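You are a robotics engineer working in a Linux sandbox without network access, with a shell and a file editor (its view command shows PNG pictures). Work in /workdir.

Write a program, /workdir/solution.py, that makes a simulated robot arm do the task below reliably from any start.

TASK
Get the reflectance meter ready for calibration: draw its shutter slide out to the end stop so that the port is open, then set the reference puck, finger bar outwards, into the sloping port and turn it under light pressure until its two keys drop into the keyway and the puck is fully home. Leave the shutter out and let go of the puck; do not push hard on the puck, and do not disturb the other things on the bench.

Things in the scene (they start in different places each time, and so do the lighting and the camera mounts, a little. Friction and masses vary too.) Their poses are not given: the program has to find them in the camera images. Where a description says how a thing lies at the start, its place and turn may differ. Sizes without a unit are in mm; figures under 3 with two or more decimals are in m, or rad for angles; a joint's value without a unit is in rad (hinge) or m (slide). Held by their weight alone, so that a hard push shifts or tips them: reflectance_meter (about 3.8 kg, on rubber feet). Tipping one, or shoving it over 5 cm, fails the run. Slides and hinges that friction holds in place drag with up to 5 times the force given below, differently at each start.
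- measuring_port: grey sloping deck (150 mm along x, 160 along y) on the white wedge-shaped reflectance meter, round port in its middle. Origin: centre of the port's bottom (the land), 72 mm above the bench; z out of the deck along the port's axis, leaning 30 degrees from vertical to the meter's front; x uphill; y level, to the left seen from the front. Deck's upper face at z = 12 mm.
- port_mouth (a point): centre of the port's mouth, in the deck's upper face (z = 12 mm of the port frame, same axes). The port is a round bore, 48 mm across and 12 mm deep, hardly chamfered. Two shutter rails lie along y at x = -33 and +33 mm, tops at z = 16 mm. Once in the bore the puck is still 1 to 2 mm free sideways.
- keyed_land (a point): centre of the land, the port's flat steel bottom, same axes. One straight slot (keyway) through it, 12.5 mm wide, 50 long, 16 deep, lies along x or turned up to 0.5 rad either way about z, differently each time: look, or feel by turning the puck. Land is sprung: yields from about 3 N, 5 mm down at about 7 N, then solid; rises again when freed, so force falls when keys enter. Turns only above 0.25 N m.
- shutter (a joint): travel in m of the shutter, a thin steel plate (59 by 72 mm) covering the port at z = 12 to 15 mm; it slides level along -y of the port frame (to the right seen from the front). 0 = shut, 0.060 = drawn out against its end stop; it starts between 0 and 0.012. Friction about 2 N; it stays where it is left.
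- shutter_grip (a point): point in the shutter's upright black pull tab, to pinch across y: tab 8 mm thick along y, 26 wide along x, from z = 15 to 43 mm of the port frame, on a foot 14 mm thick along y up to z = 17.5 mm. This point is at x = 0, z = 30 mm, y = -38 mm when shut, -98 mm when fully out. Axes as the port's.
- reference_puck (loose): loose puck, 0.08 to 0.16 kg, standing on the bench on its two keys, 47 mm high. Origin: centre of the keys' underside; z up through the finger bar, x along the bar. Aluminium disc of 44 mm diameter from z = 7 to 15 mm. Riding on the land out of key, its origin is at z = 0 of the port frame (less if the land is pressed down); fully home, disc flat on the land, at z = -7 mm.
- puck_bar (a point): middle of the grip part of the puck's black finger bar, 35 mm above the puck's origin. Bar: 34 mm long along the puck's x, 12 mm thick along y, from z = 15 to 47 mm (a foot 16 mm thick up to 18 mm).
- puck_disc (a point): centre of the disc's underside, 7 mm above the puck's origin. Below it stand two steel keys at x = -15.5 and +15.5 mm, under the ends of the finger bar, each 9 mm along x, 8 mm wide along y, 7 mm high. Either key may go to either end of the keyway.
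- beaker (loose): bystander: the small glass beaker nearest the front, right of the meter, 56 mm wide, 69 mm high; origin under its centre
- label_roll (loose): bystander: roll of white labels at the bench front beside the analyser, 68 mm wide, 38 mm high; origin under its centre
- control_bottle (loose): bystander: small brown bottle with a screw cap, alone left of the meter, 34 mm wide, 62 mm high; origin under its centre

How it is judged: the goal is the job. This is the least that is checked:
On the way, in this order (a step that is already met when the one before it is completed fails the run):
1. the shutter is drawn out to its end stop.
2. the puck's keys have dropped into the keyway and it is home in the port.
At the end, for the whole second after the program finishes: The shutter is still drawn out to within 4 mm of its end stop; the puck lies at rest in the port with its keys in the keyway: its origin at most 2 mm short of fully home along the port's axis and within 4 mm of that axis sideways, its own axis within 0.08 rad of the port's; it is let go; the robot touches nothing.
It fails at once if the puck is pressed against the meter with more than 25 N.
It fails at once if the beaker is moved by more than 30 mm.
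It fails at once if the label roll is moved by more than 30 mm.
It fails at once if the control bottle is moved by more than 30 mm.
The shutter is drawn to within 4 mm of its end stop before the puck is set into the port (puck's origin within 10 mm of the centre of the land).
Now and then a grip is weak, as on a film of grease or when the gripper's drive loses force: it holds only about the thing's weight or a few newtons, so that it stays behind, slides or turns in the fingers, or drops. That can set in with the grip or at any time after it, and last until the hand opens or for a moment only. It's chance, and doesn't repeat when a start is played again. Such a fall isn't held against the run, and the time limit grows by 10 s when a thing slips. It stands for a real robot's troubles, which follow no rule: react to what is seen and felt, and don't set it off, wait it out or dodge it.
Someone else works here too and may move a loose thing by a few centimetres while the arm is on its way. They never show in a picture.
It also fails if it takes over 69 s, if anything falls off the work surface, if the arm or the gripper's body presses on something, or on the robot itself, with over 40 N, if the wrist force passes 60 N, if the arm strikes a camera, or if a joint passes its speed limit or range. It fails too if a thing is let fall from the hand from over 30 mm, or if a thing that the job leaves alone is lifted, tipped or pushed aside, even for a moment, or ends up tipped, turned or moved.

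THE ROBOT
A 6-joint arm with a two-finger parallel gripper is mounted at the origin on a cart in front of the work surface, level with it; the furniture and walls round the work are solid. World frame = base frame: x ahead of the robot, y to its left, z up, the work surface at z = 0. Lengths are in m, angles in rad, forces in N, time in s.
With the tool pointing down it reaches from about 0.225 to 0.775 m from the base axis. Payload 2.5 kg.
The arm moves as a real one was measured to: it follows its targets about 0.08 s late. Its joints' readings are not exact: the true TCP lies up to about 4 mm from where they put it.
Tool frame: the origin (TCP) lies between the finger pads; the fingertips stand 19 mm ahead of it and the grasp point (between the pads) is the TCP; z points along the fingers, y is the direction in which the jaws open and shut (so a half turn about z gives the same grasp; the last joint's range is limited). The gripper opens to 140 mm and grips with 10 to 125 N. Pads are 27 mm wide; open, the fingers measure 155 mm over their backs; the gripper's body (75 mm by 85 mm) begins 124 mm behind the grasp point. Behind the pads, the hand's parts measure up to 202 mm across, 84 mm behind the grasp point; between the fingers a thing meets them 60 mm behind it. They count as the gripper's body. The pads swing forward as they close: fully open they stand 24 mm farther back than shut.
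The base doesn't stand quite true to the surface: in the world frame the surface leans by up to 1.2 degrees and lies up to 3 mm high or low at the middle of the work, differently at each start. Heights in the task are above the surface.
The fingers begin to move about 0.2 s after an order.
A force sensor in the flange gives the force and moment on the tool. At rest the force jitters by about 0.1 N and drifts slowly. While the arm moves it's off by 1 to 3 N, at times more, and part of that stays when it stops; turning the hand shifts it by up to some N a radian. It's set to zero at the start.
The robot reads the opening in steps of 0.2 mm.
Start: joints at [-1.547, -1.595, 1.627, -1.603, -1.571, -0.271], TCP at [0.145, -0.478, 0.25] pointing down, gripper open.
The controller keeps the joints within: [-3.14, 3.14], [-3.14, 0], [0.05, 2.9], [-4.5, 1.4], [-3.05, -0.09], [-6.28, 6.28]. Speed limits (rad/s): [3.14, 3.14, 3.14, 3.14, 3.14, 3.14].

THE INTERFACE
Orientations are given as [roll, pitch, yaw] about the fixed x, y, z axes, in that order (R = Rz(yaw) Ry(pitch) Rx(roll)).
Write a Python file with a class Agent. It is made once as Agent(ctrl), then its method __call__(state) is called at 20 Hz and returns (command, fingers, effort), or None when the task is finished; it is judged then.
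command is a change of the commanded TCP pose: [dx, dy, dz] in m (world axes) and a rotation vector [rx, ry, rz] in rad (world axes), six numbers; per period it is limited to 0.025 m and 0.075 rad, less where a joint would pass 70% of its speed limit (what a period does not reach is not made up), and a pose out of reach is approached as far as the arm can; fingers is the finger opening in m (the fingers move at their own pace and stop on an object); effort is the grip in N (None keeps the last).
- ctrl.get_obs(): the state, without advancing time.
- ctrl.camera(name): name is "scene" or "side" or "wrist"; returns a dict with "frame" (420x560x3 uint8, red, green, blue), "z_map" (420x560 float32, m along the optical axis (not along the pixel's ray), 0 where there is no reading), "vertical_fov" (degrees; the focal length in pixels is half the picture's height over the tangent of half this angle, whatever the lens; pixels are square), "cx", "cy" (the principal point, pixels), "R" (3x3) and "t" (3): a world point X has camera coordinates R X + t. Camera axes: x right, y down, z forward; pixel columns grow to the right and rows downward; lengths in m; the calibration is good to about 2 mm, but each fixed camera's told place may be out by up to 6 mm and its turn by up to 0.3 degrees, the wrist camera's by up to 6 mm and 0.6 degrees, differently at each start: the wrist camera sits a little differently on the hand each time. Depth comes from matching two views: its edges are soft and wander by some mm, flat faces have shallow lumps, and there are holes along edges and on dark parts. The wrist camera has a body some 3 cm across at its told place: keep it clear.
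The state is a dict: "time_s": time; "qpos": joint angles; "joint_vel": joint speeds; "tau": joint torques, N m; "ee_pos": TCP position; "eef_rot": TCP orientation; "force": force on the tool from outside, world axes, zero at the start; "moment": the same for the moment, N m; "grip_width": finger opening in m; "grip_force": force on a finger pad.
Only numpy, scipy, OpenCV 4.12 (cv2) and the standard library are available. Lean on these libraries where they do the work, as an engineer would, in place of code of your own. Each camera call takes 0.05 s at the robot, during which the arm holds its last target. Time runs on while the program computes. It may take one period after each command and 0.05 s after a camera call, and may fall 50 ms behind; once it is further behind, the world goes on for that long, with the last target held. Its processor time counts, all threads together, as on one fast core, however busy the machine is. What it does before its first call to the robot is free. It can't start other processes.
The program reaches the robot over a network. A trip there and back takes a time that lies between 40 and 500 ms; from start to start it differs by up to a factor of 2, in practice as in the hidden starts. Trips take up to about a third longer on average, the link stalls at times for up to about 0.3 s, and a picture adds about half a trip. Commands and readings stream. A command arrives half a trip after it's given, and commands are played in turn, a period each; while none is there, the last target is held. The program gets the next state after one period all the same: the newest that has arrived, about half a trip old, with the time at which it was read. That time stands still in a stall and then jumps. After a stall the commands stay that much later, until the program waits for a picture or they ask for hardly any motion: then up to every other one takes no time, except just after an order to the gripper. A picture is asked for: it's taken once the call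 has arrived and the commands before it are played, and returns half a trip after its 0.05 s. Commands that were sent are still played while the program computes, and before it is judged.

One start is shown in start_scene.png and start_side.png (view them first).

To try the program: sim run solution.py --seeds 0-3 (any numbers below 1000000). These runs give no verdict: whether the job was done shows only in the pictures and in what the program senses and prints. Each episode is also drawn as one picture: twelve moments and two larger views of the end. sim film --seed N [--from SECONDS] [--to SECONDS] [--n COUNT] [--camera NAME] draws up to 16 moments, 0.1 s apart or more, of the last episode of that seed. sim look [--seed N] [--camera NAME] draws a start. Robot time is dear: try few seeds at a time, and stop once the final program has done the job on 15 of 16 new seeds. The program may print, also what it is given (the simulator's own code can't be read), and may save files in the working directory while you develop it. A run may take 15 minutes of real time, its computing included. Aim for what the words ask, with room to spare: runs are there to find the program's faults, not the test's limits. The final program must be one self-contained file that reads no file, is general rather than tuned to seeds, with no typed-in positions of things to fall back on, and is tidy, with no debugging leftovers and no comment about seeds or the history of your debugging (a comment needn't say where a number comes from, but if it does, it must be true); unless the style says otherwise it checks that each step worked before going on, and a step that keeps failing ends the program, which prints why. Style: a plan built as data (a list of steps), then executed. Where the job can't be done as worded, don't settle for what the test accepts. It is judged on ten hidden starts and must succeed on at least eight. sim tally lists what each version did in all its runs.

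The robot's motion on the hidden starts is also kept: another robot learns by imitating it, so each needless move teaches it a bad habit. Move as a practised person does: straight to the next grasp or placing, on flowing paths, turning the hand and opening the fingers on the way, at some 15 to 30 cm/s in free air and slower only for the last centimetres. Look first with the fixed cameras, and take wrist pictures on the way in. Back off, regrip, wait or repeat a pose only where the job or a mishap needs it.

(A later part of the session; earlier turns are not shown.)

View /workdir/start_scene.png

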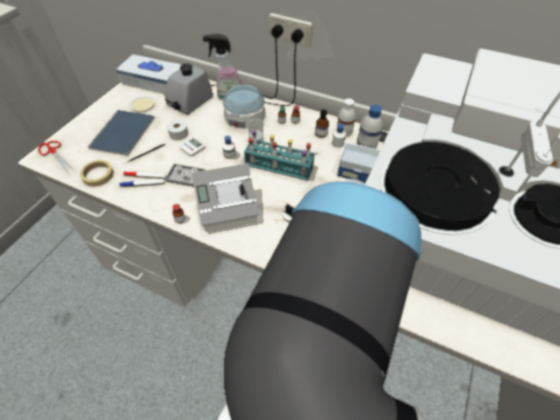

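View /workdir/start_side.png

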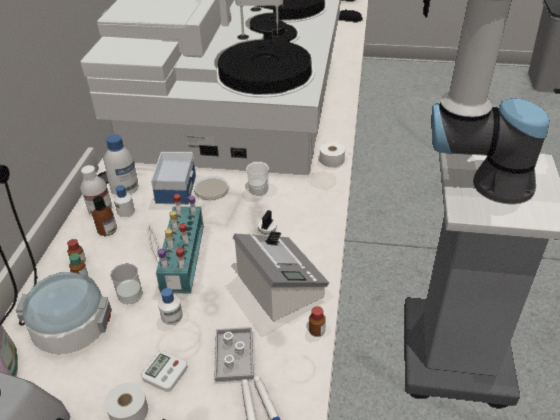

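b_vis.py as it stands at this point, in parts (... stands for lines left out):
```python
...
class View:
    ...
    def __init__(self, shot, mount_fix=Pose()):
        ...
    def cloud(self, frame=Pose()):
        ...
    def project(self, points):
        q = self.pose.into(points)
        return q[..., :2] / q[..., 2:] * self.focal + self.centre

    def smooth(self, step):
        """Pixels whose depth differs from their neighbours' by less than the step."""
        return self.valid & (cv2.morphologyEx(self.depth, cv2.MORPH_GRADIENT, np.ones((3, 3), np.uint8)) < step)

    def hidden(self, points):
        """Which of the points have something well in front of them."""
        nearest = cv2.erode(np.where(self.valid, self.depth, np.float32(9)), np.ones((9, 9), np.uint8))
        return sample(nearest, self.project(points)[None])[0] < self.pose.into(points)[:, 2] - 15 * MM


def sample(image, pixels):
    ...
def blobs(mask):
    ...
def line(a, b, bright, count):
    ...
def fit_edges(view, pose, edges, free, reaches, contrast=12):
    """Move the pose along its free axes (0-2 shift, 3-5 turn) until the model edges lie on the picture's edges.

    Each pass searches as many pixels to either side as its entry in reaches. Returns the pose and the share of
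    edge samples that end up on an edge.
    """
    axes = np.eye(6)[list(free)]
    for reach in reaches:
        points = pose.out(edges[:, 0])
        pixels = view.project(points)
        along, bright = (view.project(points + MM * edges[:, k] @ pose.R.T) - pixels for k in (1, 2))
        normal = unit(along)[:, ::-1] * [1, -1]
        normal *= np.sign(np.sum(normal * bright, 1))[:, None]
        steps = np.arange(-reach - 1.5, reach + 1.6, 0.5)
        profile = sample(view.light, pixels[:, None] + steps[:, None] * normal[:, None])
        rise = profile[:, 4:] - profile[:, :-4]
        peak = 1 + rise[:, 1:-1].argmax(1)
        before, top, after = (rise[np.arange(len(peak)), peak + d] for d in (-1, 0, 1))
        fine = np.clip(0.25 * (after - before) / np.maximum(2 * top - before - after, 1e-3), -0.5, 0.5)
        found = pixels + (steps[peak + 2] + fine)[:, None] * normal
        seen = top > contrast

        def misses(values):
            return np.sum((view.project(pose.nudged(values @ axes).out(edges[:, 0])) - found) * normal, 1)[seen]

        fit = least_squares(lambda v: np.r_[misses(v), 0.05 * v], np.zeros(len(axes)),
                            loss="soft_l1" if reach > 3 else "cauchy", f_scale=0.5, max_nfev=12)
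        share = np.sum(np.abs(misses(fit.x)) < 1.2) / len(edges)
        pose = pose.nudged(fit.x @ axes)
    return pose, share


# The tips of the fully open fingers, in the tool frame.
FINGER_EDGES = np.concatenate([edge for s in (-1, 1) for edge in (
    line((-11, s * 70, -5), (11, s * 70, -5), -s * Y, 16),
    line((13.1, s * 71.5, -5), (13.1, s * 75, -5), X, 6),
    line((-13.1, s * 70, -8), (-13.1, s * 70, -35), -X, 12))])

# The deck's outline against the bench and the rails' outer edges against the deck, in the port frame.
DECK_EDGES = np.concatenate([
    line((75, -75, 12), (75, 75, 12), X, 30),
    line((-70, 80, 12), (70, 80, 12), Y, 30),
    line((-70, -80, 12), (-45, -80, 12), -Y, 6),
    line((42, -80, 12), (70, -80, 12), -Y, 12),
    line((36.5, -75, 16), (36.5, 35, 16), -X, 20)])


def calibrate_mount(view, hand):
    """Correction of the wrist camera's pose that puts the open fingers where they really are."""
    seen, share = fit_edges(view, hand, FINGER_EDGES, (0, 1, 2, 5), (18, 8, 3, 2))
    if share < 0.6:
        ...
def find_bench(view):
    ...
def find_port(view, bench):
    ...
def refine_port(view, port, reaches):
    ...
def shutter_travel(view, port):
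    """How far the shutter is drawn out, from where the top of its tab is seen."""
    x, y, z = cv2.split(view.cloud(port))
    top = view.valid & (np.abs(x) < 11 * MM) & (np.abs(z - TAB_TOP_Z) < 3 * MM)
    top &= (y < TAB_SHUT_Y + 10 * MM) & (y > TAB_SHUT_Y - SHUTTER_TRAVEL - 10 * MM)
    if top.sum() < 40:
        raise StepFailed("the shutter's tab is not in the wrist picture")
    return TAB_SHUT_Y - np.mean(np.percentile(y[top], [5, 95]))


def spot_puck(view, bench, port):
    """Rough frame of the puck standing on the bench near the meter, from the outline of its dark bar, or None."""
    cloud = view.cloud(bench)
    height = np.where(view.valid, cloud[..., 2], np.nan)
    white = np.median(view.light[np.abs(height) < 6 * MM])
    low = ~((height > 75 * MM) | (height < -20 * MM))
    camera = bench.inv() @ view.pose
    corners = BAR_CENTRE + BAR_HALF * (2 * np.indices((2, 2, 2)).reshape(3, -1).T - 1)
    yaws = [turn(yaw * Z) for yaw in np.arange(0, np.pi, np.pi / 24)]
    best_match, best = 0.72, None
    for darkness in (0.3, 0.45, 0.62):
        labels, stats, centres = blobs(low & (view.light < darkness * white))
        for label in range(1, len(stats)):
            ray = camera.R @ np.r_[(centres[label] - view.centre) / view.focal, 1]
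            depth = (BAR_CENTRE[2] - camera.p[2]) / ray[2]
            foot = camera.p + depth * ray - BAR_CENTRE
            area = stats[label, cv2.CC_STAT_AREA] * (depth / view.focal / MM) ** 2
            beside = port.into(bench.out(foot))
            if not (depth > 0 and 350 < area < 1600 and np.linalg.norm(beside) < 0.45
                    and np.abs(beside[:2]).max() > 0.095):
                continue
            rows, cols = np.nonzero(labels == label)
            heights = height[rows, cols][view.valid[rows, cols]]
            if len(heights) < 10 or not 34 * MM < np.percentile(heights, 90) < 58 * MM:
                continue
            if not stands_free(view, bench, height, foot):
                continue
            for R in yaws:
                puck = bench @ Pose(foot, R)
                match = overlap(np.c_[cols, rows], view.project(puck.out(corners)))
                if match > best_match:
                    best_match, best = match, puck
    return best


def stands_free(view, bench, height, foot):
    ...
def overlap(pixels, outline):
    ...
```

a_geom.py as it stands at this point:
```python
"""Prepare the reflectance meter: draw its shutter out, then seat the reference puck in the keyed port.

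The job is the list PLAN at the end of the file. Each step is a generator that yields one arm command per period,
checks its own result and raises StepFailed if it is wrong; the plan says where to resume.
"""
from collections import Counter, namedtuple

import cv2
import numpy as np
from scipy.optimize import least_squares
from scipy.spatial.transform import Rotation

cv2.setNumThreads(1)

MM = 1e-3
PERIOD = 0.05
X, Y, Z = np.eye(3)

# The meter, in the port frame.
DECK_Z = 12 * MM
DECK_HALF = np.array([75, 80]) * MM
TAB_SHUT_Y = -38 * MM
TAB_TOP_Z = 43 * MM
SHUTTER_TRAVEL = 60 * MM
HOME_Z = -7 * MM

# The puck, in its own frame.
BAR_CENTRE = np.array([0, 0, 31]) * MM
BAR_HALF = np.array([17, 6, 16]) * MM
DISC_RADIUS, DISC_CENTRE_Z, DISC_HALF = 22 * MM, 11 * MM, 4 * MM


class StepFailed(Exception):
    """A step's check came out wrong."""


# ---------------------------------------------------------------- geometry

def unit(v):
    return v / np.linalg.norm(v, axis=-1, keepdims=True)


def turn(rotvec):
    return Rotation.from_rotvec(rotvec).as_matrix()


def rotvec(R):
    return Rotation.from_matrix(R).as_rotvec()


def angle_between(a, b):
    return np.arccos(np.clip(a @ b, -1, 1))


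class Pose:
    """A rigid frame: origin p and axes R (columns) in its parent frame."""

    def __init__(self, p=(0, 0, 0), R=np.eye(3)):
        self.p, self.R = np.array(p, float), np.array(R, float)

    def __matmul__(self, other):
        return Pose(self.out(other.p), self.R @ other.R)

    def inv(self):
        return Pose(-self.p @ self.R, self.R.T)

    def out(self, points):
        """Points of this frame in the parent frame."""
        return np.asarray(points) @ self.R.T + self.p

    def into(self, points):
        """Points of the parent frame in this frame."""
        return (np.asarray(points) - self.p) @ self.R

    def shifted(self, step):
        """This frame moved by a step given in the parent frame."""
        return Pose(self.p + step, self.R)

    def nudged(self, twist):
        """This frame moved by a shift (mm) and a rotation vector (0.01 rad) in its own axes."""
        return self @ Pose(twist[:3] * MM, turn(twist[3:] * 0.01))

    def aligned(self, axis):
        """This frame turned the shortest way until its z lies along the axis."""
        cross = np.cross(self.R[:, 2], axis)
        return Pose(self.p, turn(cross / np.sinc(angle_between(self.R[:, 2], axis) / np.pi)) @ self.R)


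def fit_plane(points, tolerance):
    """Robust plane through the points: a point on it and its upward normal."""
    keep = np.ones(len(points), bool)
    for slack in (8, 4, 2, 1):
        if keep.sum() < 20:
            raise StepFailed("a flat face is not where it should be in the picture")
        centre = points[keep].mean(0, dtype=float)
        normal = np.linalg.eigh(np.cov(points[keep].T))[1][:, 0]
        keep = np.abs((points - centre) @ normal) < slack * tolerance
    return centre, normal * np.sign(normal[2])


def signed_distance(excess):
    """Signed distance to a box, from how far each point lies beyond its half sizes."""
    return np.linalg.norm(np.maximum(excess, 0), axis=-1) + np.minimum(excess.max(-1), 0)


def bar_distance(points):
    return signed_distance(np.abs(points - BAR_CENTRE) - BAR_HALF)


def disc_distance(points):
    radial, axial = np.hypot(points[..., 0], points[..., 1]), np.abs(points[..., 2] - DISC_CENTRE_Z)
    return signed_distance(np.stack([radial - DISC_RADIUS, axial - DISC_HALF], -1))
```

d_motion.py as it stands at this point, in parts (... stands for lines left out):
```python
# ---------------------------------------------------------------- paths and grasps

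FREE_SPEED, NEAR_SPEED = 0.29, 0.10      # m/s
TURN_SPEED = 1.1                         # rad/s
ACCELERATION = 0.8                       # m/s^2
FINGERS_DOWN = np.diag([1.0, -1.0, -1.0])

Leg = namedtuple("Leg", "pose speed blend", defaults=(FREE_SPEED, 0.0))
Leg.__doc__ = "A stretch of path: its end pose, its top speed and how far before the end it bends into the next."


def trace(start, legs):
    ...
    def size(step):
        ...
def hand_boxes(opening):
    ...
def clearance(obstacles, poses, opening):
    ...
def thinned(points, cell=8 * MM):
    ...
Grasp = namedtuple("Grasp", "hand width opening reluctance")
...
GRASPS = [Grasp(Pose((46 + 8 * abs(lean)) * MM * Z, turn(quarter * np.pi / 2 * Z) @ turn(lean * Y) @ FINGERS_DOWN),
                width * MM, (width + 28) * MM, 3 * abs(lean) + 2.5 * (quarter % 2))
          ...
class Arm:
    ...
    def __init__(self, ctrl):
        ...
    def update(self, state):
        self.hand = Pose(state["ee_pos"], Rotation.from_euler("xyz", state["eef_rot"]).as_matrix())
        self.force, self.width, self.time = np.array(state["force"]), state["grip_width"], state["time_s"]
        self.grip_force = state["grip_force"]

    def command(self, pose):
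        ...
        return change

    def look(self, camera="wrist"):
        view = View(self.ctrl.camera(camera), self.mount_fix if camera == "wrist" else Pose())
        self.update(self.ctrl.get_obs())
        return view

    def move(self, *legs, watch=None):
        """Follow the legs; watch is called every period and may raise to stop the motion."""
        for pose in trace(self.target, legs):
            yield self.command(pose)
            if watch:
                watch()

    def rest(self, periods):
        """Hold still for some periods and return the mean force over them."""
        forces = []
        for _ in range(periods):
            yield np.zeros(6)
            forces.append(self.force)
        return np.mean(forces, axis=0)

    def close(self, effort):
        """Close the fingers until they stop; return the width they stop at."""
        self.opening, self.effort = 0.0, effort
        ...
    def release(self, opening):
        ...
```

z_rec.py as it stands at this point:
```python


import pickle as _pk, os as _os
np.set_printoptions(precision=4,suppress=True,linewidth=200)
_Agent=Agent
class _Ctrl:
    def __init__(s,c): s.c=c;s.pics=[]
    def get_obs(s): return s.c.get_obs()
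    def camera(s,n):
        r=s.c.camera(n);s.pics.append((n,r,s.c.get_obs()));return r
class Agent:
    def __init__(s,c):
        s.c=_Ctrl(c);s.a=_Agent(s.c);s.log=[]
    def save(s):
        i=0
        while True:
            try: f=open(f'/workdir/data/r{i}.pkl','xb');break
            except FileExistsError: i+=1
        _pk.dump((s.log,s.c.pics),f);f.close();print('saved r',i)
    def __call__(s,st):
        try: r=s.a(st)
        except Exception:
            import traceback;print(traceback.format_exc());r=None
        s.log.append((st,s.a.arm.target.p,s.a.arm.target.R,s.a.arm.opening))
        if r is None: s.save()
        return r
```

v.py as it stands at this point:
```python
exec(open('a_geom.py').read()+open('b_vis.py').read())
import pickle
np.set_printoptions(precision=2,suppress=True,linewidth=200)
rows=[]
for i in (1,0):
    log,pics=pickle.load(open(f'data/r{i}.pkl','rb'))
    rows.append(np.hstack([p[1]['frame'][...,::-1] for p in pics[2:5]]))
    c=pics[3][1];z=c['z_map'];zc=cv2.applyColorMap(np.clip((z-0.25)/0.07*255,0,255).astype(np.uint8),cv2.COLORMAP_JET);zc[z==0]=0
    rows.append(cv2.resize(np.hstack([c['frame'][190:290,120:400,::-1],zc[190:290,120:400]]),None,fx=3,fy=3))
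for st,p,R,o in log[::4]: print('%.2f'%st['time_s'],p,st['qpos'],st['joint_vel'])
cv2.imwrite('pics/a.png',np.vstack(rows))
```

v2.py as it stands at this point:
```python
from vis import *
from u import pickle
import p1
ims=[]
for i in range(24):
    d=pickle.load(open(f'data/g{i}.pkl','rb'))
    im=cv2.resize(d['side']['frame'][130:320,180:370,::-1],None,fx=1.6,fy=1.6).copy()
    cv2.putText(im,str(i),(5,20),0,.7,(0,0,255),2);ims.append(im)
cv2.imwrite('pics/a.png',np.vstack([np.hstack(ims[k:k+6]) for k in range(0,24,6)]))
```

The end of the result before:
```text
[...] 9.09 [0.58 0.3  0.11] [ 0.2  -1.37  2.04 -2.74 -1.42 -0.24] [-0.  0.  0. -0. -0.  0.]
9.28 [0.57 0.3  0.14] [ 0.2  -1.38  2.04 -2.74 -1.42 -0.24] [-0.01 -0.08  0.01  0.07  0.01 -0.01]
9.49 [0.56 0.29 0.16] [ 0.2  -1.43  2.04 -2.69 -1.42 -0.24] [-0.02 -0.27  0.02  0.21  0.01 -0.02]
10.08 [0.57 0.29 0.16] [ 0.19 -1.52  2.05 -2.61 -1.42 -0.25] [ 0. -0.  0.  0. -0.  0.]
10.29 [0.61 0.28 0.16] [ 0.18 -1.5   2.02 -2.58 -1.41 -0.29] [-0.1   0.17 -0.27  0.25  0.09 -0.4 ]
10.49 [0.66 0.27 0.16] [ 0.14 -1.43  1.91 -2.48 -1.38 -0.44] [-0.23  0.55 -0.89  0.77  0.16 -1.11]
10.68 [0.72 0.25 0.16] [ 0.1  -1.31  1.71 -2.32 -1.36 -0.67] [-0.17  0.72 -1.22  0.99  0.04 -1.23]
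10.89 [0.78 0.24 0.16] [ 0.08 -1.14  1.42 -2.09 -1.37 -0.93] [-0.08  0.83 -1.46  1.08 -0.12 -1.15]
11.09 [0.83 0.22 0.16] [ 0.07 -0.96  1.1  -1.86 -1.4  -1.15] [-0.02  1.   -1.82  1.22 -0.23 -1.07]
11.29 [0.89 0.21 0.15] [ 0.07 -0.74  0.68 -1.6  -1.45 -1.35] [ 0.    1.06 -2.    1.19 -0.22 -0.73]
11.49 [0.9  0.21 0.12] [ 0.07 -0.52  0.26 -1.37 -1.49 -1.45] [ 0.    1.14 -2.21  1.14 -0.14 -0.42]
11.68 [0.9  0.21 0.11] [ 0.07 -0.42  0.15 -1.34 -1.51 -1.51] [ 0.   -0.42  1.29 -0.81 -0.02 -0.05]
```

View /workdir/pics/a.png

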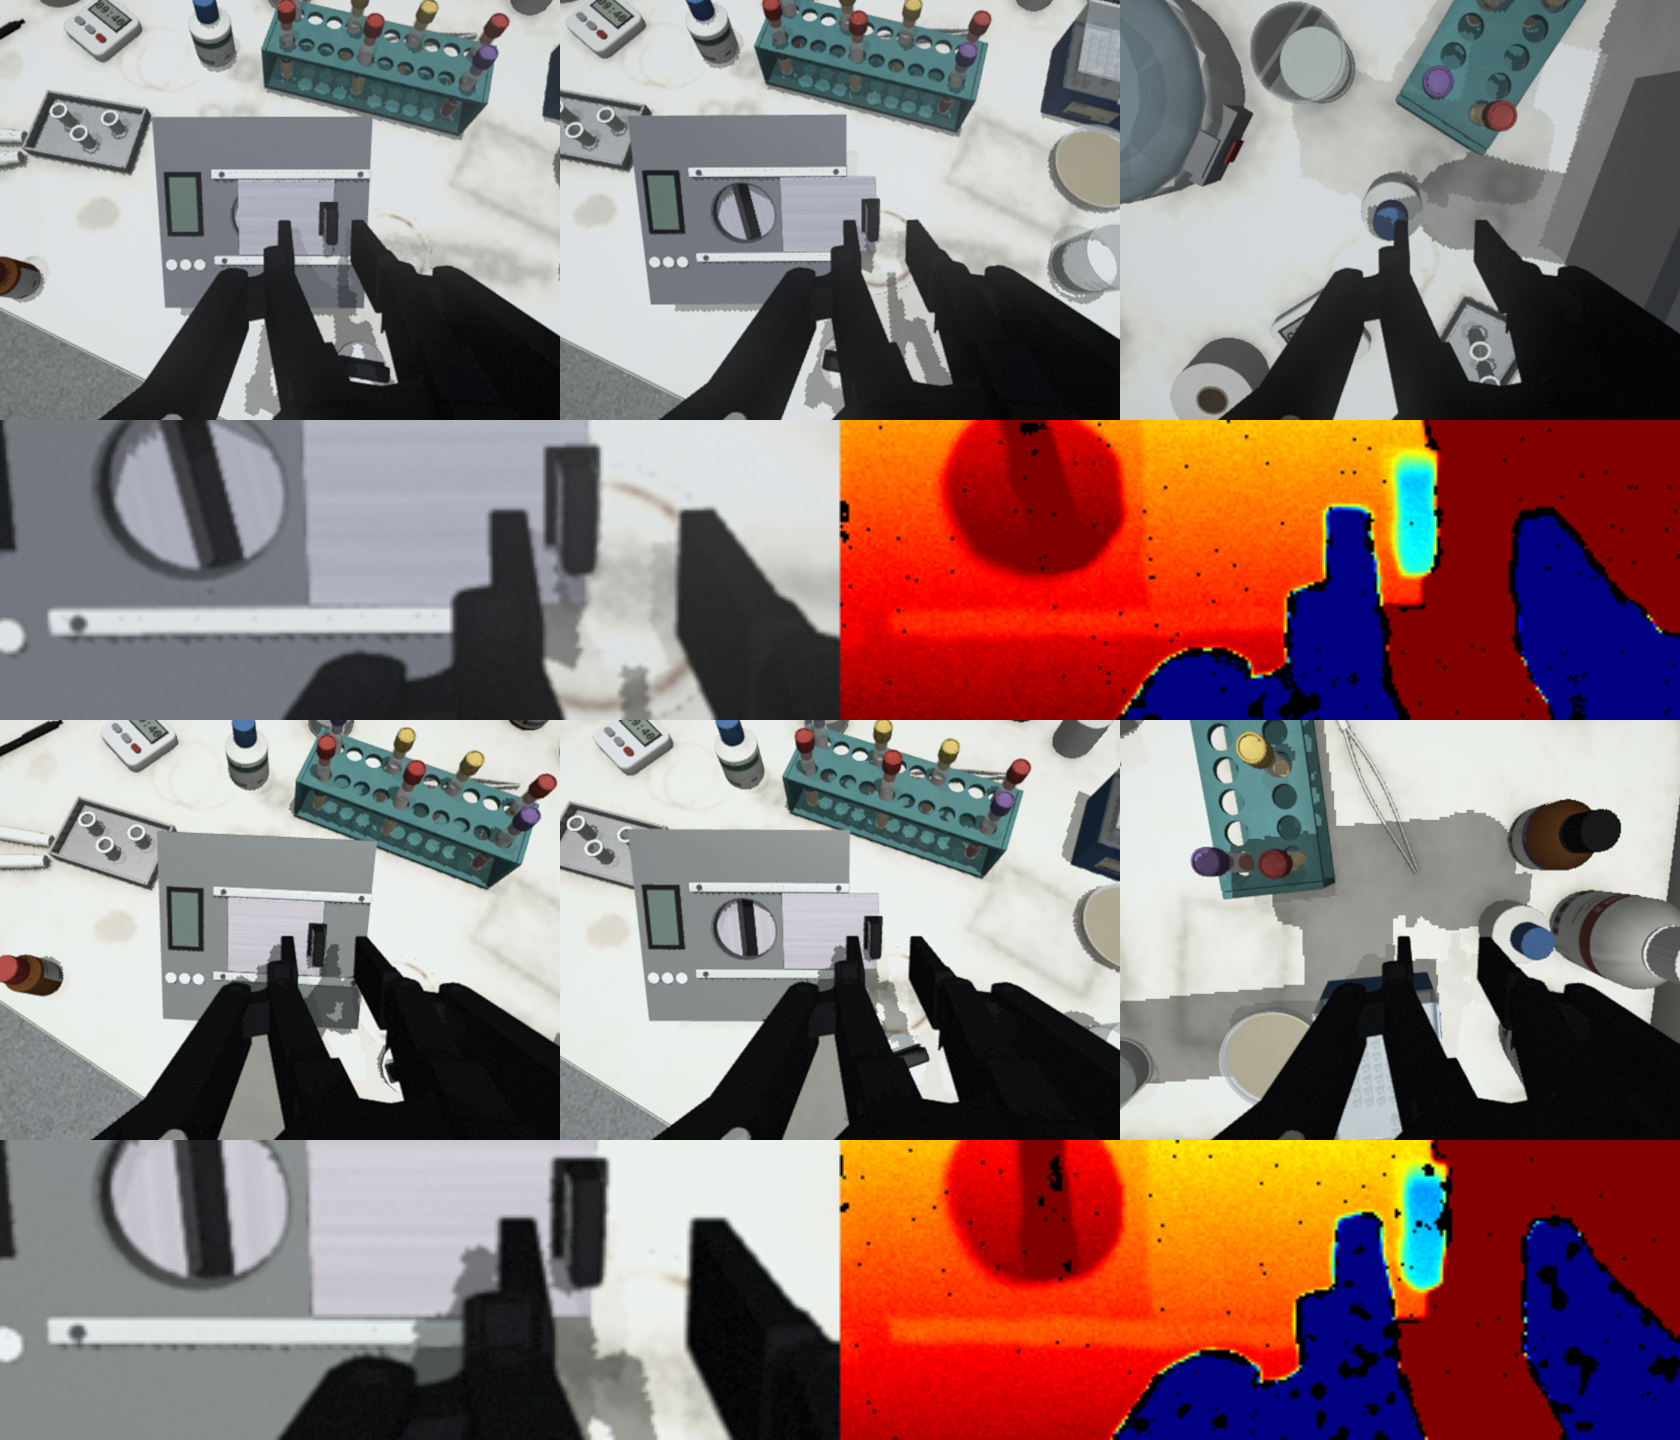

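```bash
cd /workdir; python3 - <<'E'
s=open('b_vis.py').read()
s=s.replace('''    return TAB_SHUT_Y - np.mean(np.percentile(y[top], [5, 95]))
''','''    shutter = port @ Pose((np.mean(np.percentile(y[top], [5, 95])) - TAB_SHUT_Y) * Y)
    edges = SHUTTER_EDGES[~view.hidden(shutter.out(SHUTTER_EDGES[:, 0]), 32 * MM)]
    if len(edges) > 10:
        exact, share = fit_edges(view, shutter, edges, (1,), (5, 2))
        shutter = exact if share > 0.4 else shutter
    return -port.into(shutter.p)[1]


def keyway_angle(view, port):
    """Turn of the keyway about the port's axis, or None if it cannot be made out."""
    x, y = (np.indices((33, 33)).reshape(2, -1) - 16) * MM
    x, y = x[np.hypot(x, y) < 17 * MM], y[np.hypot(x, y) < 17 * MM]
    deep = view.valid & (view.cloud(port)[..., 2] < -4 * MM)
    deep = sample(deep.astype(np.float32), view.project(port.out(np.c_[x, y, 0 * x]))[None])[0]
    angles = np.linspace(-0.7, 0.7, 57)
    in_slot = np.abs(np.outer(np.cos(angles), y) - np.outer(np.sin(angles), x)) < 6.25 * MM
    contrast = in_slot @ deep / in_slot.sum(1) - ~in_slot @ deep / (~in_slot).sum(1)
    if contrast.max() < 0.4:
        return None
    rough = port @ Pose(R=turn(angles[contrast.argmax()] * Z))
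    exact, share = fit_edges(view, rough, KEYWAY_EDGES, (1, 5), (4, 2))
    return rotvec(port.R.T @ (exact if share > 0.6 else rough).R)[2]
''')
s=s.replace('''    line((36.5, -75, 16), (36.5, 35, 16), -X, 20)])
''','''    line((36.5, -75, 16), (36.5, 35, 16), -X, 20)])

# The shut plate's far end against the deck and the tab's foot against the plate, in the port frame.
SHUTTER_EDGES = np.concatenate([line((-20, 30, 15), (26, 30, 15), -Y, 16), line((-11, -31, 15), (11, -31, 15), Y, 12)])

KEYWAY_EDGES = np.concatenate([line((-16, s * 6.25, 0), (16, s * 6.25, 0), s * Y, 20) for s in (-1, 1)])
''')
s=s.replace('def hidden(self, points):\n        """Which of the points have something well in front of them."""','def hidden(self, points, gap=15 * MM):\n        """Which of the points have something in front of them, or just beside them, by more than the gap."""').replace("[:, 2] - 15 * MM","[:, 2] - gap")
s=s.replace("np.linalg.norm(beside) < 0.45\n","np.linalg.norm(beside) < 0.45\n                    and np.linalg.norm(bench.out(foot)) < REACH\n")
s=s.replace('"""Rough frame of the puck standing on the bench near the meter, from the outline of its dark bar, or None."""','"""Rough frame of the standing puck from a fixed camera, by the outline of its dark bar, or None."""')
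open('b_vis.py','w').write(s)
s=open('a_geom.py').read()
s=s.replace("PERIOD = 0.05\n","PERIOD = 0.05\nREACH = 0.76\n")
open('a_geom.py','w').write(s)
E
cat > c_puck.py <<'E'
def puck_surface():
    """Points (point, outward normal) on the bar's faces, and on the disc's faces and rim."""
    bar, disc = [], []
    for axis, sign in ((0, -1), (0, 1), (1, -1), (1, 1), (2, 1)):
        grid = (np.indices((4, 3, 4)).reshape(3, -1).T / [1.5, 1, 1.5] - 1) * (BAR_HALF - [3 * MM, 3 * MM, 5 * MM])
        grid[:, axis] = sign * BAR_HALF[axis]
        bar += [(BAR_CENTRE + point, sign * np.eye(3)[axis]) for point in np.unique(grid, axis=0)]
    for angle in np.linspace(0, 2 * np.pi, 24, endpoint=False):
        radial = np.array([np.cos(angle), np.sin(angle), 0])
        disc.append((DISC_RADIUS * radial + DISC_CENTRE_Z * Z, radial))
        disc += [(radius * radial + (DISC_CENTRE_Z + side * DISC_HALF) * Z, side * Z)
                 for side in (-1, 1) for radius in (14 * MM, 19 * MM) if abs(radius * radial[1]) > 10 * MM]
    return np.array(bar), np.array(disc)


BAR_SURFACE, DISC_SURFACE = puck_surface()
UPRIGHT = turn(np.outer(np.arange(0, np.pi, np.pi / 16), Z))
ANY_WAY = np.array([turn(heading * Z) @ turn(tilt * Y) @ spin
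                    for tilt in np.arange(0, 2.4, 0.3)
                    for heading in np.linspace(0, 2 * np.pi, 1 + int(20 * np.sin(tilt)), endpoint=False)
                    for spin in UPRIGHT[::2]])


def fit_puck(view, guess, usable, free=range(6)):
    """Puck frame that fits the usable depth points near the guess, moved along its free axes only."""
    cloud = view.cloud(guess)
    near = usable & view.smooth(5 * MM) & cv2.inRange(cloud, (-0.035, -0.035, -0.005), (0.035, 0.035, 0.06)).astype(bool)
    points = guess.out(cloud[near][::1 + near.sum() // 600])
    axes = np.eye(6)[list(free)]
    puck = guess

    def distances(pose, points):
        local = pose.into(points)
        return np.minimum(bar_distance(local), disc_distance(local)) / MM

    for band in (8, 4, 2):
        close = points[np.abs(distances(puck, points)) < band]
        fit = least_squares(lambda v: np.r_[distances(puck.nudged(v @ axes), close), 0.2 * v], np.zeros(len(axes)),
                            loss="soft_l1", f_scale=0.5, max_nfev=10)
        puck = puck.nudged(fit.x @ axes)
    return puck


def puck_evidence(view, puck):
    """How well the picture bears out a puck at this frame, from 0 to 1: a dark bar on a bright disc."""
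    shares, lights = [], []
    for surface in (BAR_SURFACE, DISC_SURFACE):
        points = puck.out(surface[:, 0])
        facing = np.sum(unit(view.pose.p - points) * (surface[:, 1] @ puck.R.T), 1) > 0.3
        if facing.sum() < 6:
            return 0.0
        pixels = view.project(points[facing])[None].round()
        depth = sample(view.depth, pixels)[0]
        behind = depth - view.pose.into(points[facing])[:, 2]
        agree = (depth > 0) & (np.abs(behind) < 3 * MM)
        if agree.sum() < 6:
            return 0.0
        shares.append(agree.sum() / np.sum((depth > 0) & (behind > -8 * MM)))
        lights.append(np.median(sample(view.light, pixels)[0][agree]))
    return min(shares) if lights[0] < 0.7 * lights[1] else 0.0


def find_puck(view, bench, usable, turns):
    """Puck frame from a wrist picture, or None: each dark blob is tried as the bar, in each of the turns."""
    cloud = view.cloud()
    white = np.percentile(view.light[::4, ::4], 85)
    best_evidence, best = 0.7, None
    for darkness in (0.3, 0.5):
        labels, stats, _ = blobs((usable | ~view.valid) & (view.light < darkness * white))
        for label in np.nonzero((stats[:, cv2.CC_STAT_AREA] > 120) & (stats[:, 2:4].max(1) < 130))[0]:
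            dark = (labels == label) & usable
            if dark.sum() < 60:
                continue
            middle = cloud[dark].mean(0)
            size = np.percentile(np.linalg.norm(cloud[dark] - middle, axis=1), 95)
            if not 10 * MM < size < 30 * MM or np.linalg.norm(middle) > REACH:
                continue
            around = usable & cv2.inRange(cloud, tuple(map(float, middle - 0.04)), tuple(map(float, middle + 0.04))).astype(bool)
            around &= view.light > darkness * white
            if around.sum() < 60:
                continue
            puck = fit_puck(view, best_turn(cloud[dark], cloud[around], view.pose.p, bench.R @ turns), usable)
            evidence = puck_evidence(view, puck)
            if evidence > best_evidence:
                best_evidence, best = evidence, puck
        if best:
            break
    return best


def best_turn(dark, bright, eye, turns):
    """The puck frame, among the turns, whose bar and disc lie nearest the dark and the bright points."""
    middle = dark.mean(0)
    towards = unit(eye - middle) @ turns
    shown = np.abs(towards) * np.prod(BAR_HALF) / BAR_HALF
    shown_middle = BAR_CENTRE + shown * np.sign(towards) * BAR_HALF / shown.sum(1, keepdims=True)
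    misfit = 0
    for points, distance in ((dark, bar_distance), (bright, disc_distance)):
        local = (points[::1 + len(points) // 60] - middle) @ turns + shown_middle[:, None]
        misfit = misfit + np.minimum(np.abs(distance(local)), 10 * MM).mean(1)
    best = misfit.argmin()
    return Pose(middle - turns[best] @ shown_middle[best], turns[best])


E
python3 - <<'E'
s=open('d_motion.py').read()
a=s.index("    def move(self");b=s.index("    def rest(")
s=s[:a]+'''    def move(self, *legs, watch=None):
        """Follow the legs, stopping at a bump; watch is called every period and may raise to stop the motion."""
        usual = self.force
        for pose in trace(self.target, legs):
            yield self.command(pose)
            if np.linalg.norm(self.force - usual) > BUMP_FORCE:
                self.strained = True
                raise StepFailed("the hand ran into something")
            usual = 0.8 * usual + 0.2 * self.force
            if watch:
                watch()

'''+s[b:]
s=s.replace("                self.strained = True\n","")
s=s.replace("FINGERS_DOWN =","BUMP_FORCE = 9.0                         # N\nSTIFFNESS = 7000.0                       # N/m, of the arm against a load at the tool\nFINGERS_DOWN =")
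s=s.replace('''state["time_s"]
        self.grip_force = state["grip_force"]
''','''state["time_s"]
''')
open('d_motion.py','w').write(s)
E
cat > e_job.py <<'E'
# ---------------------------------------------------------------- the job

TAB_GRIP_Z, TAB_LOOK_Z = 42 * MM, 100 * MM     # TCP heights in the port frame
HOVER_Z, ENTRY_Z = 32 * MM, 9 * MM             # heights of the puck's origin in the port frame
LOOK_BACK = Pose([-15 * MM, 0, -58 * MM])      # where the hand stops for a picture, in the frame of the grasp
ROOM = 14 * MM                                 # clearance wanted round the hand
TOUCH_FORCE = 2.5                              # N
MAX_LEAD = 2.2 * MM                            # of the target over the hand in the port: bounds the force


class Job:
    """What is known about the scene, and the steps of the plan."""

    def __init__(self, arm):
        self.arm = arm
        self.bench = self.front_edge = self.port = self.tall_things = None
        self.travel = self.keyway = 0.0
        self.puck = self.grasp = self.held = self.grip_width = self.view = None

    def over_port(self, x, y, z):
        """Hand pose square to the deck at a point of the port frame."""
        return self.port @ Pose([x, y, z], FINGERS_DOWN)

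    def look(self):
        self.view = self.arm.look()
        return self.view

    # ---- the shutter

    def survey(self):
        """Find the meter and the puck with the fixed cameras, and calibrate the wrist camera on the fingers."""
        arm = self.arm
        arm.mount_fix = calibrate_mount(View(arm.ctrl.camera("wrist")), arm.hand)
        for camera in ("side", "scene"):
            view = arm.look(camera)
            self.bench, self.front_edge = find_bench(view)
            self.port = find_port(view, self.bench)
            if self.port:
                break
        else:
            raise StepFailed("the meter's deck is in neither fixed camera's picture")
        self.puck = spot_puck(view, self.bench, self.port)
        cloud = view.cloud()[view.smooth(30 * MM)]
        tall = (self.bench.into(cloud)[:, 2] > 0.085) & (cloud[:, 0] > self.front_edge)
        distance = np.linalg.norm(cloud - self.port.p, axis=1)
        self.tall_things = thinned(cloud[tall & (distance > 0.13) & (distance < 0.6)])
        yield from ()

    def reach_meter(self):
        """Swing along the front of the bench, then come in over the tab."""
        arm = self.arm
        arm.opening = 44 * MM
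        above = self.over_port(-10 * MM, TAB_SHUT_Y - 6 * MM, TAB_LOOK_Z)
        heading = np.arctan2(self.port.R[1, 0], self.port.R[0, 0])
        corner = Pose([self.front_edge - 0.06, above.p[1] - 0.15, arm.target.p[2] - 0.02],
                      turn((heading - 0.3) * Z) @ FINGERS_DOWN)
        yield from arm.move(Leg(corner, blend=0.25), Leg(above))

    def find_tab(self):
        view = self.look()
        rough, self.port = self.port, refine_port(view, self.port, (24, 8, 3, 2))
        shift = self.port.p - rough.p
        self.tall_things = self.tall_things + shift
        self.puck = self.puck.shifted(shift) if self.puck else self.seek_puck(UPRIGHT)
        self.travel = shutter_travel(view, self.port)
        yield from ()

    def grip_tab(self):
        arm = self.arm
        arm.opening = 30 * MM
        y = TAB_SHUT_Y - self.travel
        yield from arm.move(Leg(self.over_port(0, y, TAB_GRIP_Z + 30 * MM), blend=0.02),
                            Leg(self.over_port(0, y, TAB_GRIP_Z), NEAR_SPEED))
        width = yield from arm.close(40)
        if not 3.5 * MM < width < 11 * MM:
            raise StepFailed(f"the fingers closed to {width / MM:.1f} mm, which is not the tab")

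    def draw_shutter(self):
        """Pull the tab just to the end stop, allowing for how far the drag holds the arm back."""
        arm, along = self.arm, self.port.R[:, 1]
        end = self.over_port(0, TAB_SHUT_Y - SHUTTER_TRAVEL, TAB_GRIP_Z)
        unloaded, drag = arm.force, 0.0
        for pose in trace(arm.target, [Leg(end.shifted(8 * MM * along), NEAR_SPEED), Leg(end, 0.03)]):
            yield arm.command(pose.shifted(-along * drag / STIFFNESS))
            pull = (arm.force - unloaded) @ along
            if pull > 22:
                raise StepFailed("the shutter is stuck")
            if (arm.hand.p - end.p) @ along > 4 * MM:
                drag += 0.3 * (np.clip(pull, 0, 11) - drag)
        yield from arm.rest(1)

    def leave_tab(self):
        arm = self.arm
        yield from arm.release(40 * MM)
        yield from arm.move(Leg(self.over_port(-10 * MM, self.port.into(arm.target.p)[1], TAB_LOOK_Z)))

    def check_shutter(self):
        """See that the shutter is out, and read the keyway's turn in the open port."""
        view = self.look()
        self.port = refine_port(view, self.port, (8, 3, 2))
        self.travel = shutter_travel(view, self.port)
        if self.travel < SHUTTER_TRAVEL - 1.5 * MM:
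            raise StepFailed(f"the shutter is out only {self.travel / MM:.1f} mm")
        self.keyway = keyway_angle(view, self.port) or 0.0
        yield from ()

    # ---- picking up the puck

    def seek_puck(self, turns):
        """The puck's frame in the last wrist picture, in the port or clear of bench, meter and hand, or None."""
        view = self.view
        x, y, z = cv2.split(view.cloud(self.port))
        meter = (np.abs(x) < DECK_HALF[0] + 2 * MM) & (np.abs(y) < DECK_HALF[1] + 2 * MM) & (z < 17.5 * MM)
        meter &= (np.hypot(x, y) > DISC_RADIUS) | (z < 5 * MM)
        meter |= (np.abs(x) < 32 * MM) & (y < -70 * MM) & (y > -108 * MM) & (z > 0) & (z < 18 * MM)
        meter |= (np.abs(x) < 16 * MM) & (np.abs(y - TAB_SHUT_Y + self.travel) < 10 * MM) & (z > 0) & (z < 47 * MM)
        usable = view.valid & ~meter & (view.cloud(self.bench)[..., 2] > 5 * MM)
        usable &= view.cloud(self.arm.hand)[..., 2] > 22 * MM
        return find_puck(view, self.bench, usable, turns)

    def obstacles(self):
        """Points the hand must keep clear of: tall things, the meter and what the last wrist picture shows."""
        view = self.view
        deck = np.mgrid[-75:76:10, -80:81:10, 12:13].reshape(3, -1).T * MM
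        tab = np.mgrid[-13:14:13, -102:-93:8, 19:44:8].reshape(3, -1).T * MM
        seen = view.cloud()[view.smooth(5 * MM) & (view.cloud(self.arm.hand)[..., 2] > 25 * MM)][::3]
        seen = seen[(self.bench.into(seen)[:, 2] > 12 * MM) & (np.linalg.norm(seen - self.puck.p, axis=1) < 0.2)]
        seen = seen[np.linalg.norm(self.puck.into(seen) - 20 * MM * Z, axis=1) > 40 * MM]
        return np.r_[self.tall_things, self.port.out(np.r_[deck, tab]), thinned(seen)]

    def legs_to(self, goal):
        """Legs to a pose for looking at the puck: level until nearly over it, then down along the fingers."""
        drop = (self.arm.target.p - goal.p)[2]
        if drop < 0.02 or np.linalg.norm(self.arm.target.p - goal.p) < 0.05:
            return [Leg(goal)]
        return [Leg(goal @ Pose(0.7 * drop / goal.R[2, 2] * Z), blend=0.08), Leg(goal)]

    def seat_pose(self, held, height, near):
        """Hand pose that puts the held puck on the port's axis, keys over the keyway, for the least turn."""
        poses = [self.port @ Pose(height * Z, turn((self.keyway + half) * Z)) @ held.inv() for half in (0, np.pi)]
        return max(poses, key=lambda pose: pose.R[:, 0] @ (self.port.R[:, 0] + 0.3 * near.R[:, 0]))

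    def legs_to_port(self, hand, held):
        """Legs that lift the held puck along the fingers, over the tab and the rails, to hover above the port."""
        hover = self.seat_pose(held, HOVER_Z, hand)
        start = self.port.into((hand @ held).p)
        if np.hypot(*start[:2]) < 30 * MM:
            return [Leg(hand.shifted(max(HOVER_Z - start[2], 0) * self.port.R[:, 2]), blend=0.005), Leg(hover)]
        lift = np.clip((65 * MM - start[2]) / (-hand.R[:, 2] @ self.port.R[:, 2]), 0.08, 0.2)
        return [Leg(hand @ Pose(-lift * Z), blend=0.05),
                Leg(hover.shifted(30 * MM * self.port.R[:, 2]), blend=0.04), Leg(hover)]

    def choose_grasp(self):
        """The grasp that needs the least turning and leaning and keeps the hand clear, there and back."""
        here, obstacles = self.arm.target, self.obstacles()

        def effort(grasp):
            hand = self.puck @ grasp.hand
            hover = self.seat_pose(grasp.hand.inv(), HOVER_Z, hand)
            turning = sum(np.linalg.norm(rotvec(hand.R @ other.R.T)) for other in (here, hover))
            return grasp.reluctance + turning / 2 + 10 * max(angle_between(hand.R[:, 2], -Z) - 0.75, 0)

        best_cost, best, best_room = np.inf, None, 0
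        for grasp in sorted(GRASPS, key=effort):
            if effort(grasp) > best_cost:
                break
            hand = self.puck @ grasp.hand
            room = clearance(obstacles, [hand], grasp.opening)
            if effort(grasp) + 400 * (ROOM - room) < best_cost:
                way_in = trace(here, self.legs_to(hand @ LOOK_BACK))[::-4]
                way_out = trace(hand, self.legs_to_port(hand, grasp.hand.inv()))[4::4]
                room = min(room, clearance(obstacles, way_in, grasp.opening), clearance(obstacles, way_out, grasp.width))
            cost = effort(grasp) + 400 * max(ROOM - room, 0)
            if cost < best_cost:
                best_cost, best, best_room = cost, grasp, room
        if best_room < 1 * MM:
            raise StepFailed("there is no room for the hand round the puck")
        return best

    def search_puck(self):
        """If the puck's place is not known, look for it: from here, then from higher up beside and over the meter."""
        arm = self.arm
        if self.puck is None:
            self.puck = self.seek_puck(ANY_WAY)
        for aside in (-0.14, 0.0, -0.24):
            if self.puck is None:
                over = Pose([self.front_edge - 0.03, self.port.p[1] + aside, 0.21], FINGERS_DOWN)
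                rise = max(0.19 - arm.target.p[2], 0.005) / arm.target.R[2, 2]
                yield from arm.move(Leg(arm.target @ Pose(rise * Z), blend=0.05), Leg(over))
                self.look()
                self.puck = self.seek_puck(ANY_WAY)
        if self.puck is None:
            raise StepFailed("the puck is nowhere to be seen")
        if angle_between(self.puck.R[:, 2], Z) > 1.0:
            self.puck = None
            raise StepFailed("the puck lies on its side")

    def reach_puck(self):
        """Come in over the puck and see it from close by; follow it if it is not where it was."""
        arm = self.arm
        self.grasp = self.choose_grasp()
        for _ in range(3):
            arm.opening = self.grasp.opening
            yield from arm.move(*self.legs_to(self.puck @ self.grasp.hand @ LOOK_BACK))
            self.look()
            self.puck = self.seek_puck(UPRIGHT) or self.seek_puck(ANY_WAY)
            if self.puck is None:
                raise StepFailed("the puck is not where it was")
            if angle_between(self.puck.R[:, 2], self.bench.R[:, 2]) < 0.12:
                self.puck = self.puck.aligned(self.bench.R[:, 2])
            self.grasp = self.choose_grasp()
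            miss = arm.target.inv() @ self.puck @ self.grasp.hand @ LOOK_BACK
            if np.linalg.norm(miss.p) < 0.05 and np.linalg.norm(rotvec(miss.R)) < 0.6:
                return
        raise StepFailed("the puck does not stay put")

    def grip_puck(self):
        arm, grasp = self.arm, self.grasp
        hand = self.puck @ grasp.hand
        arm.opening = grasp.opening
        yield from arm.move(Leg(hand @ Pose(-38 * MM * Z), blend=0.012), Leg(hand, NEAR_SPEED))
        self.grip_width = yield from arm.close(40)
        if abs(self.grip_width - grasp.width) > 4 * MM:
            raise StepFailed(f"the fingers closed to {self.grip_width / MM:.1f} mm, which is not the puck's bar")
        self.held = grasp.hand.inv()

    def check_grip(self):
        if self.arm.width < self.grip_width - 4 * MM:
            raise PuckLost("the puck has slipped out of the fingers")

    # ---- seating the puck

    def carry_puck(self):
        yield from self.arm.move(*self.legs_to_port(self.arm.target, self.held), watch=self.check_grip)

    def sight_port(self):
        """Measure the port and the puck in the hand in one picture, so that the camera's errors cancel."""
        arm = self.arm
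        view = self.look()
        self.check_grip()
        self.port = refine_port(view, self.port, (8, 3, 2))
        self.held = held_puck(view, arm.hand, self.held, arm.width, self.port)
        yield from ()

    def puck_height(self):
        return self.port.into((self.arm.hand @ self.held).p)[2]

    def press(self, unloaded):
        """Feed the puck down the port's axis until something bears it; return the height where that is."""
        arm, axis = self.arm, self.port.R[:, 2]
        for _ in range(120):
            self.check_grip()
            load = arm.force - unloaded
            if load @ axis > TOUCH_FORCE:
                load = (yield from arm.rest(3)) - unloaded
                if load @ axis > TOUCH_FORCE:
                    break
            if self.puck_height() < HOME_Z - 3 * MM:
                break
            sideways = load - (load @ axis) * axis
            give = 0.15 * sideways / STIFFNESS if np.linalg.norm(sideways) > 2.5 else 0
            step = np.clip(MAX_LEAD - (arm.hand.p - arm.target.p) @ axis, 0, 0.6 * MM)
            yield arm.command(arm.target.shifted(give - step * axis))
        return self.puck_height()

    def feel_for_keyway(self, unloaded):
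        """Turn the puck on the sprung land, ever wider, until the force falls as the keys enter."""
        arm, axis = self.arm, self.port.R[:, 2]
        centre = Pose(self.port.p, self.port.R)
        start, angle = arm.target, 0.0
        for goal in (0.25, -0.65, 0.65):
            while abs(goal - angle) > 0.01:
                angle += np.clip(goal - angle, -0.015, 0.015)
                yield arm.command(centre @ Pose(R=turn(angle * Z)) @ centre.inv() @ start)
                self.check_grip()
                if (arm.force - unloaded) @ axis < 0.6 * TOUCH_FORCE:
                    return
        raise StepFailed("the keys do not find the keyway")

    def seat_puck(self):
        arm = self.arm
        entry = self.seat_pose(self.held, ENTRY_Z, arm.target)
        yield from arm.move(Leg(entry.shifted(12 * MM * self.port.R[:, 2]), NEAR_SPEED, 0.008), Leg(entry, 0.05),
                            watch=self.check_grip)
        unloaded = yield from arm.rest(3)
        height = yield from self.press(unloaded)
        if height > 2 * MM:
            raise StepFailed("the puck stands on the port's rim")
        for _ in range(3):
            if height < HOME_Z + 1.5 * MM:
                return
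            yield from self.feel_for_keyway(unloaded)
            height = yield from self.press(unloaded)
        raise StepFailed("the puck does not go home")

    def leave_puck(self):
        arm = self.arm
        yield from arm.release(self.grasp.width + 12 * MM)
        clear = arm.target.shifted(32 * MM * self.port.R[:, 2])
        yield from arm.move(Leg(clear, blend=0.01), Leg(clear @ Pose([-12 * MM, 0, -30 * MM])))

    def check_home(self):
        """See that the puck lies home in the port and that the shutter is still out."""
        view = self.look()
        self.port = refine_port(view, self.port, (8, 3, 2))
        self.puck = self.seek_puck(ANY_WAY)
        if self.puck is None:
            raise StepFailed("the puck is not to be seen in the port")
        seat = self.port.inv() @ self.puck
        print(f"puck seen {(seat.p[2] - HOME_Z) / MM:.1f} mm from home, {np.hypot(*seat.p[:2]) / MM:.1f} mm off the axis, "
              f"tilted {angle_between(seat.R[:, 2], Z):.3f} rad")
        if seat.p[2] > HOME_Z + 1.5 * MM or np.hypot(*seat.p[:2]) > 4 * MM or angle_between(seat.R[:, 2], Z) > 0.08:
            raise StepFailed("the puck is not home")
        yield from ()

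    # ---- after a failed step

    def stay(self):
        yield from self.arm.rest(2)

    def start_over(self):
        """Let go, draw back along the fingers and forget where the puck was."""
        arm = self.arm
        yield from arm.release(max(arm.opening, 50 * MM))
        yield from arm.move(Leg(arm.target @ Pose([-8 * MM, 0, -55 * MM])))
        self.look()
        self.puck = None

    def lift_out(self):
        arm = self.arm
        rise = max(HOVER_Z - self.puck_height(), 1 * MM)
        yield from arm.move(Leg(arm.target.shifted(rise * self.port.R[:, 2]), NEAR_SPEED))


Step = namedtuple("Step", "action recovery resume_at")

PLAN = [
    Step(Job.survey, Job.stay, Job.survey),
    Step(Job.reach_meter, Job.stay, None),
    Step(Job.find_tab, Job.stay, Job.find_tab),
    Step(Job.grip_tab, Job.leave_tab, Job.find_tab),
    Step(Job.draw_shutter, Job.leave_tab, Job.check_shutter),
    Step(Job.leave_tab, Job.stay, Job.leave_tab),
    Step(Job.check_shutter, Job.stay, Job.grip_tab),
    Step(Job.search_puck, Job.stay, Job.search_puck),
    Step(Job.reach_puck, Job.start_over, Job.search_puck),
    Step(Job.grip_puck, Job.start_over, Job.search_puck),
    Step(Job.carry_puck, Job.stay, Job.carry_puck),
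    Step(Job.sight_port, Job.stay, Job.sight_port),
    Step(Job.seat_puck, Job.lift_out, Job.sight_port),
    Step(Job.leave_puck, Job.stay, Job.leave_puck),
    Step(Job.check_home, Job.stay, Job.search_puck),
]
WHEN_PUCK_LOST = Step(None, Job.start_over, Job.search_puck)
MAX_FAILURES = 4


def execute(plan, job):
    """Run the steps in order; after a failure recover and resume, until one step has failed too often."""
    actions = [step.action for step in plan]
    failures = Counter()
    index = 0
    while index < len(plan):
        step, name = plan[index], actions[index].__name__
        try:
            yield from step.action(job)
            index += 1
        except StepFailed as why:
            print(f"{job.arm.time:.1f} s: {name} failed: {why}")
            failures[name] += 1
            step = WHEN_PUCK_LOST if isinstance(why, PuckLost) else step
            if step.resume_at is None or failures[name] >= MAX_FAILURES:
                print(f"giving up at {name}: {why}")
                return
            index = actions.index(step.resume_at)
            try:
                yield from step.recovery(job)
            except StepFailed as why:
                print(f"giving up while recovering from {name}: {why}")
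                return
    print("done: the shutter is out and the puck is home")


class Agent:
    def __init__(self, ctrl):
        self.arm = Arm(ctrl)
        self.commands = execute(PLAN, Job(self.arm))

    def __call__(self, state):
        self.arm.update(state)
        command = next(self.commands, None)
        return None if command is None else (command, self.arm.opening, self.arm.effort)
E
cat >> c_puck.py <<'E'
def held_puck(view, hand, guess, width, port):
    x, y, z = cv2.split(view.cloud(hand))
    fingers = (np.abs(y) > width / 2 - 0.5 * MM) & (z < 22 * MM)
    usable = view.valid & ~fingers
    puck = fit_puck(view, hand @ guess, usable)
    print('held', (guess.inv()@hand.inv()@puck).p/MM, rotvec((guess.inv()@hand.inv()@puck).R), puck_evidence(view,puck))
    return hand.inv() @ puck


E
python3 - <<'E'
s=open('a_geom.py').read()
s=s.replace('''came out wrong."""
''','''came out wrong."""


class PuckLost(StepFailed):
    """The puck is no longer in the fingers."""
''')
open('a_geom.py','w').write(s)
s=open('z_rec.py').read()
s=s.replace("class _Ctrl:",'''import functools as _ft
_notes=[]
def _wrap(f):
    @_ft.wraps(f)
    def g(j):
        t=j.arm.time
        try: yield from f(j)
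        finally:
            n=f.__name__;x=''
            if n in('find_tab','check_shutter'): x='travel %.1f key %.3f port %s'%(j.travel/MM,j.keyway,j.port.p/MM)
            if n=='sight_port': x='port %s'%(j.port.p/MM)
            if n in('survey','reach_puck') and j.puck: x='puck %s'%(j.puck.p/MM)
            if n=='reach_puck' and j.grasp: x+=' grasp %d'%[g is j.grasp for g in GRASPS].index(True)
            if n=='seat_puck': x='h %.1f'%(j.puck_height()/MM)
            _notes.append((n,j.arm.time,len(j.arm.ctrl.pics),{k:(v.p,v.R) if isinstance(v,Pose) else v for k,v in vars(j).items() if isinstance(v,(Pose,float))}))
            if x: print('  [%.1f-%.1f] %s %s'%(t,j.arm.time,n,x))
    return g
_w={s.action:_wrap(s.action) for s in PLAN}
PLAN[:]=[s._replace(action=_w[s.action],resume_at=_w.get(s.resume_at)) for s in PLAN]
WHEN_PUCK_LOST=WHEN_PUCK_LOST._replace(resume_at=_w[WHEN_PUCK_LOST.resume_at])
class _Ctrl:''').replace("(s.log,s.c.pics),f","(s.log,s.c.pics,_notes),f").replace("precision=4","precision=3")
open('z_rec.py','w').write(s)
E
cat > mk.sh <<'E'
cat a_geom.py b_vis.py c_puck.py d_motion.py e_job.py > solution.py; cat solution.py z_rec.py > dev.py
E
sh mk.sh
cat > t.py <<'E'
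from solution import *
import pickle,time
np.set_printoptions(precision=3,suppress=True,linewidth=200)
def hand(st): return Pose(st['ee_pos'],Rotation.from_euler('xyz',st['eef_rot']).as_matrix())
class C:
    def __init__(s,st,**k): s.st=st;s.k=k
    def get_obs(s): return s.st
    def camera(s,n): return s.k[n]
def start(st,**k):
    c=C(st,**k);j=Job(Arm(c));list(j.survey());return c,j
def put(c,j,pic,st):
    c.k['wrist']=pic;c.st=st;j.arm.target=hand(st)
E
cat > v.py <<'E'
from t import *
for i in (0,1):
    log,pics=pickle.load(open(f'data/r{i}.pkl','rb'))
    c,j=start(pics[0][2],wrist=pics[0][1],side=pics[1][1])
    put(c,j,*pics[2][1:]);list(j.find_tab());print(j.travel)
    put(c,j,*pics[3][1:]);t=time.process_time();list(j.check_shutter());print(j.travel,j.keyway,time.process_time()-t)
    t=time.process_time();print(j.seek_puck(ANY_WAY),time.process_time()-t)
    t=time.process_time();g=j.choose_grasp();print([g is x for x in GRASPS].index(True),time.process_time()-t)
    put(c,j,*pics[4][1:]);j.look();t=time.process_time();print(j.seek_puck(ANY_WAY),time.process_time()-t)
for i in range(3):
    log,pics=pickle.load(open(f'data/p{i}.pkl','rb'));d={p[0]:p[1:] for p in pics}
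    c,j=start(d['start'][1],wrist=d['start'][0],side=d['side'][0])
    put(c,j,*d['tab'][:2]);list(j.find_tab());print(i,j.travel,j.puck and j.puck.p)
    for tag in('tab2','puck'):
        put(c,j,*d[tag][:2]);j.look()
        for T in(UPRIGHT,ANY_WAY):
            t=time.process_time();k=j.seek_puck(T);print(tag,k and (k.p,k.R[:,0],k.R[:,2],puck_evidence(j.view,k)),time.process_time()-t)
print()
for i in range(24):
    d=pickle.load(open(f'data/g{i}.pkl','rb'));c,j=start(d['st'],wrist=d['wrist'],side=d['side'])
    if not j.puck: print(i,None);continue
    j.look();j.arm.target=j.over_port(-.01,-.098,.1);t=time.process_time()
    try:g=j.choose_grasp()
    except StepFailed as e: print(i,e);continue
    t=time.process_time()-t;h=j.puck@g.hand
    print(i,j.puck.p,[g is x for x in GRASPS].index(True),'%.3f'%clearance(j.obstacles(),[h],g.opening),'%.3f'%clearance(j.tall_things,[j.arm.target,j.over_port(0,-.098,.042)],.04),'%.2f'%t)
E
OMP_NUM_THREADS=1 python3 v.py
```

```text
0.0034042842062184937
0.06015382447378253 0.05208735849562879 0.01947441300000008
None 0.08539060800000009
23 0.06323702400000009
None 0.06264104199999998
0.011184879361575015
0.05986030020631048 0.19872496586997 0.020479154
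None 0.12001546800000007
0 0.02416012699999981
None 0.02309948499999992
0 0.006241092713235758 [ 0.466  0.23  -0.006]
tab2 None 0.10688952400000007
tab2 None 0.1311712490000001
puck None 0.05769389599999997
puck None 0.07257775399999988
1 0.0015892364198442006 [ 0.603  0.315 -0.   ]
tab2 None 0.10262714799999983
tab2 (array([ 0.602,  0.315, -0.   ]), array([-0.661,  0.75 ,  0.026]), array([ 0.012, -0.025,  1.   ]), np.float64(0.7307692307692307)) 0.1346377860000001
puck (array([0.602, 0.312, 0.   ]), array([-0.687,  0.725,  0.041]), array([ 0.027, -0.031,  0.999]), np.float64(0.75)) 0.02771985199999971
puck (array([0.602, 0.312, 0.   ]), array([-0.687,  0.725,  0.041]), array([ 0.027, -0.031,  0.999]), np.float64(0.75)) 0.0354229789999998
2 0.0035080816586866145 [ 0.461  0.107 -0.005]
tab2 None 0.0979288330000001
tab2 None 0.13397741499999993
puck None 0.005529856999999971
puck None 0.005341495999999779

0 [0.494 0.22  0.002] 0 0.050 0.050 0.02
1 [ 0.473  0.241 -0.01 ] 20 0.018 0.050 0.02
2 [0.459 0.113 0.001] 3 0.031 0.046 0.04
3 None
4 [ 0.473  0.275 -0.   ] 0 0.017 0.050 0.02
5 [0.529 0.255 0.   ] 23 0.018 0.050 0.05
6 [ 0.532  0.228 -0.009] 0 0.050 0.050 0.02
7 [0.485 0.212 0.006] 0 0.018 0.050 0.02
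8 [0.443 0.309 0.005] 18 0.042 0.050 0.02
9 [0.463 0.129 0.004] 1 0.030 0.050 0.03
10 [ 0.555  0.176 -0.002] 0 0.036 0.050 0.02
11 [0.492 0.248 0.005] 0 0.025 0.050 0.02
12 None
13 [0.485 0.221 0.002] 18 0.038 0.050 0.02
14 [0.57  0.094 0.   ] 5 0.031 0.050 0.06
15 [0.418 0.089 0.002] 20 0.021 0.033 0.03
16 [0.541 0.114 0.009] 20 0.003 0.025 0.13
17 [ 0.487  0.089 -0.008] 3 0.025 0.050 0.05
18 [ 0.468  0.196 -0.002] 0 0.050 0.050 0.02
19 [ 0.449  0.302 -0.   ] 18 0.050 0.050 0.02
20 [0.493 0.179 0.   ] 0 0.048 0.046 0.02
21 [ 0.492  0.195 -0.001] 0 0.050 0.050 0.02
22 [ 0.543  0.219 -0.   ] 0 0.019 0.050 0.02
23 None
```

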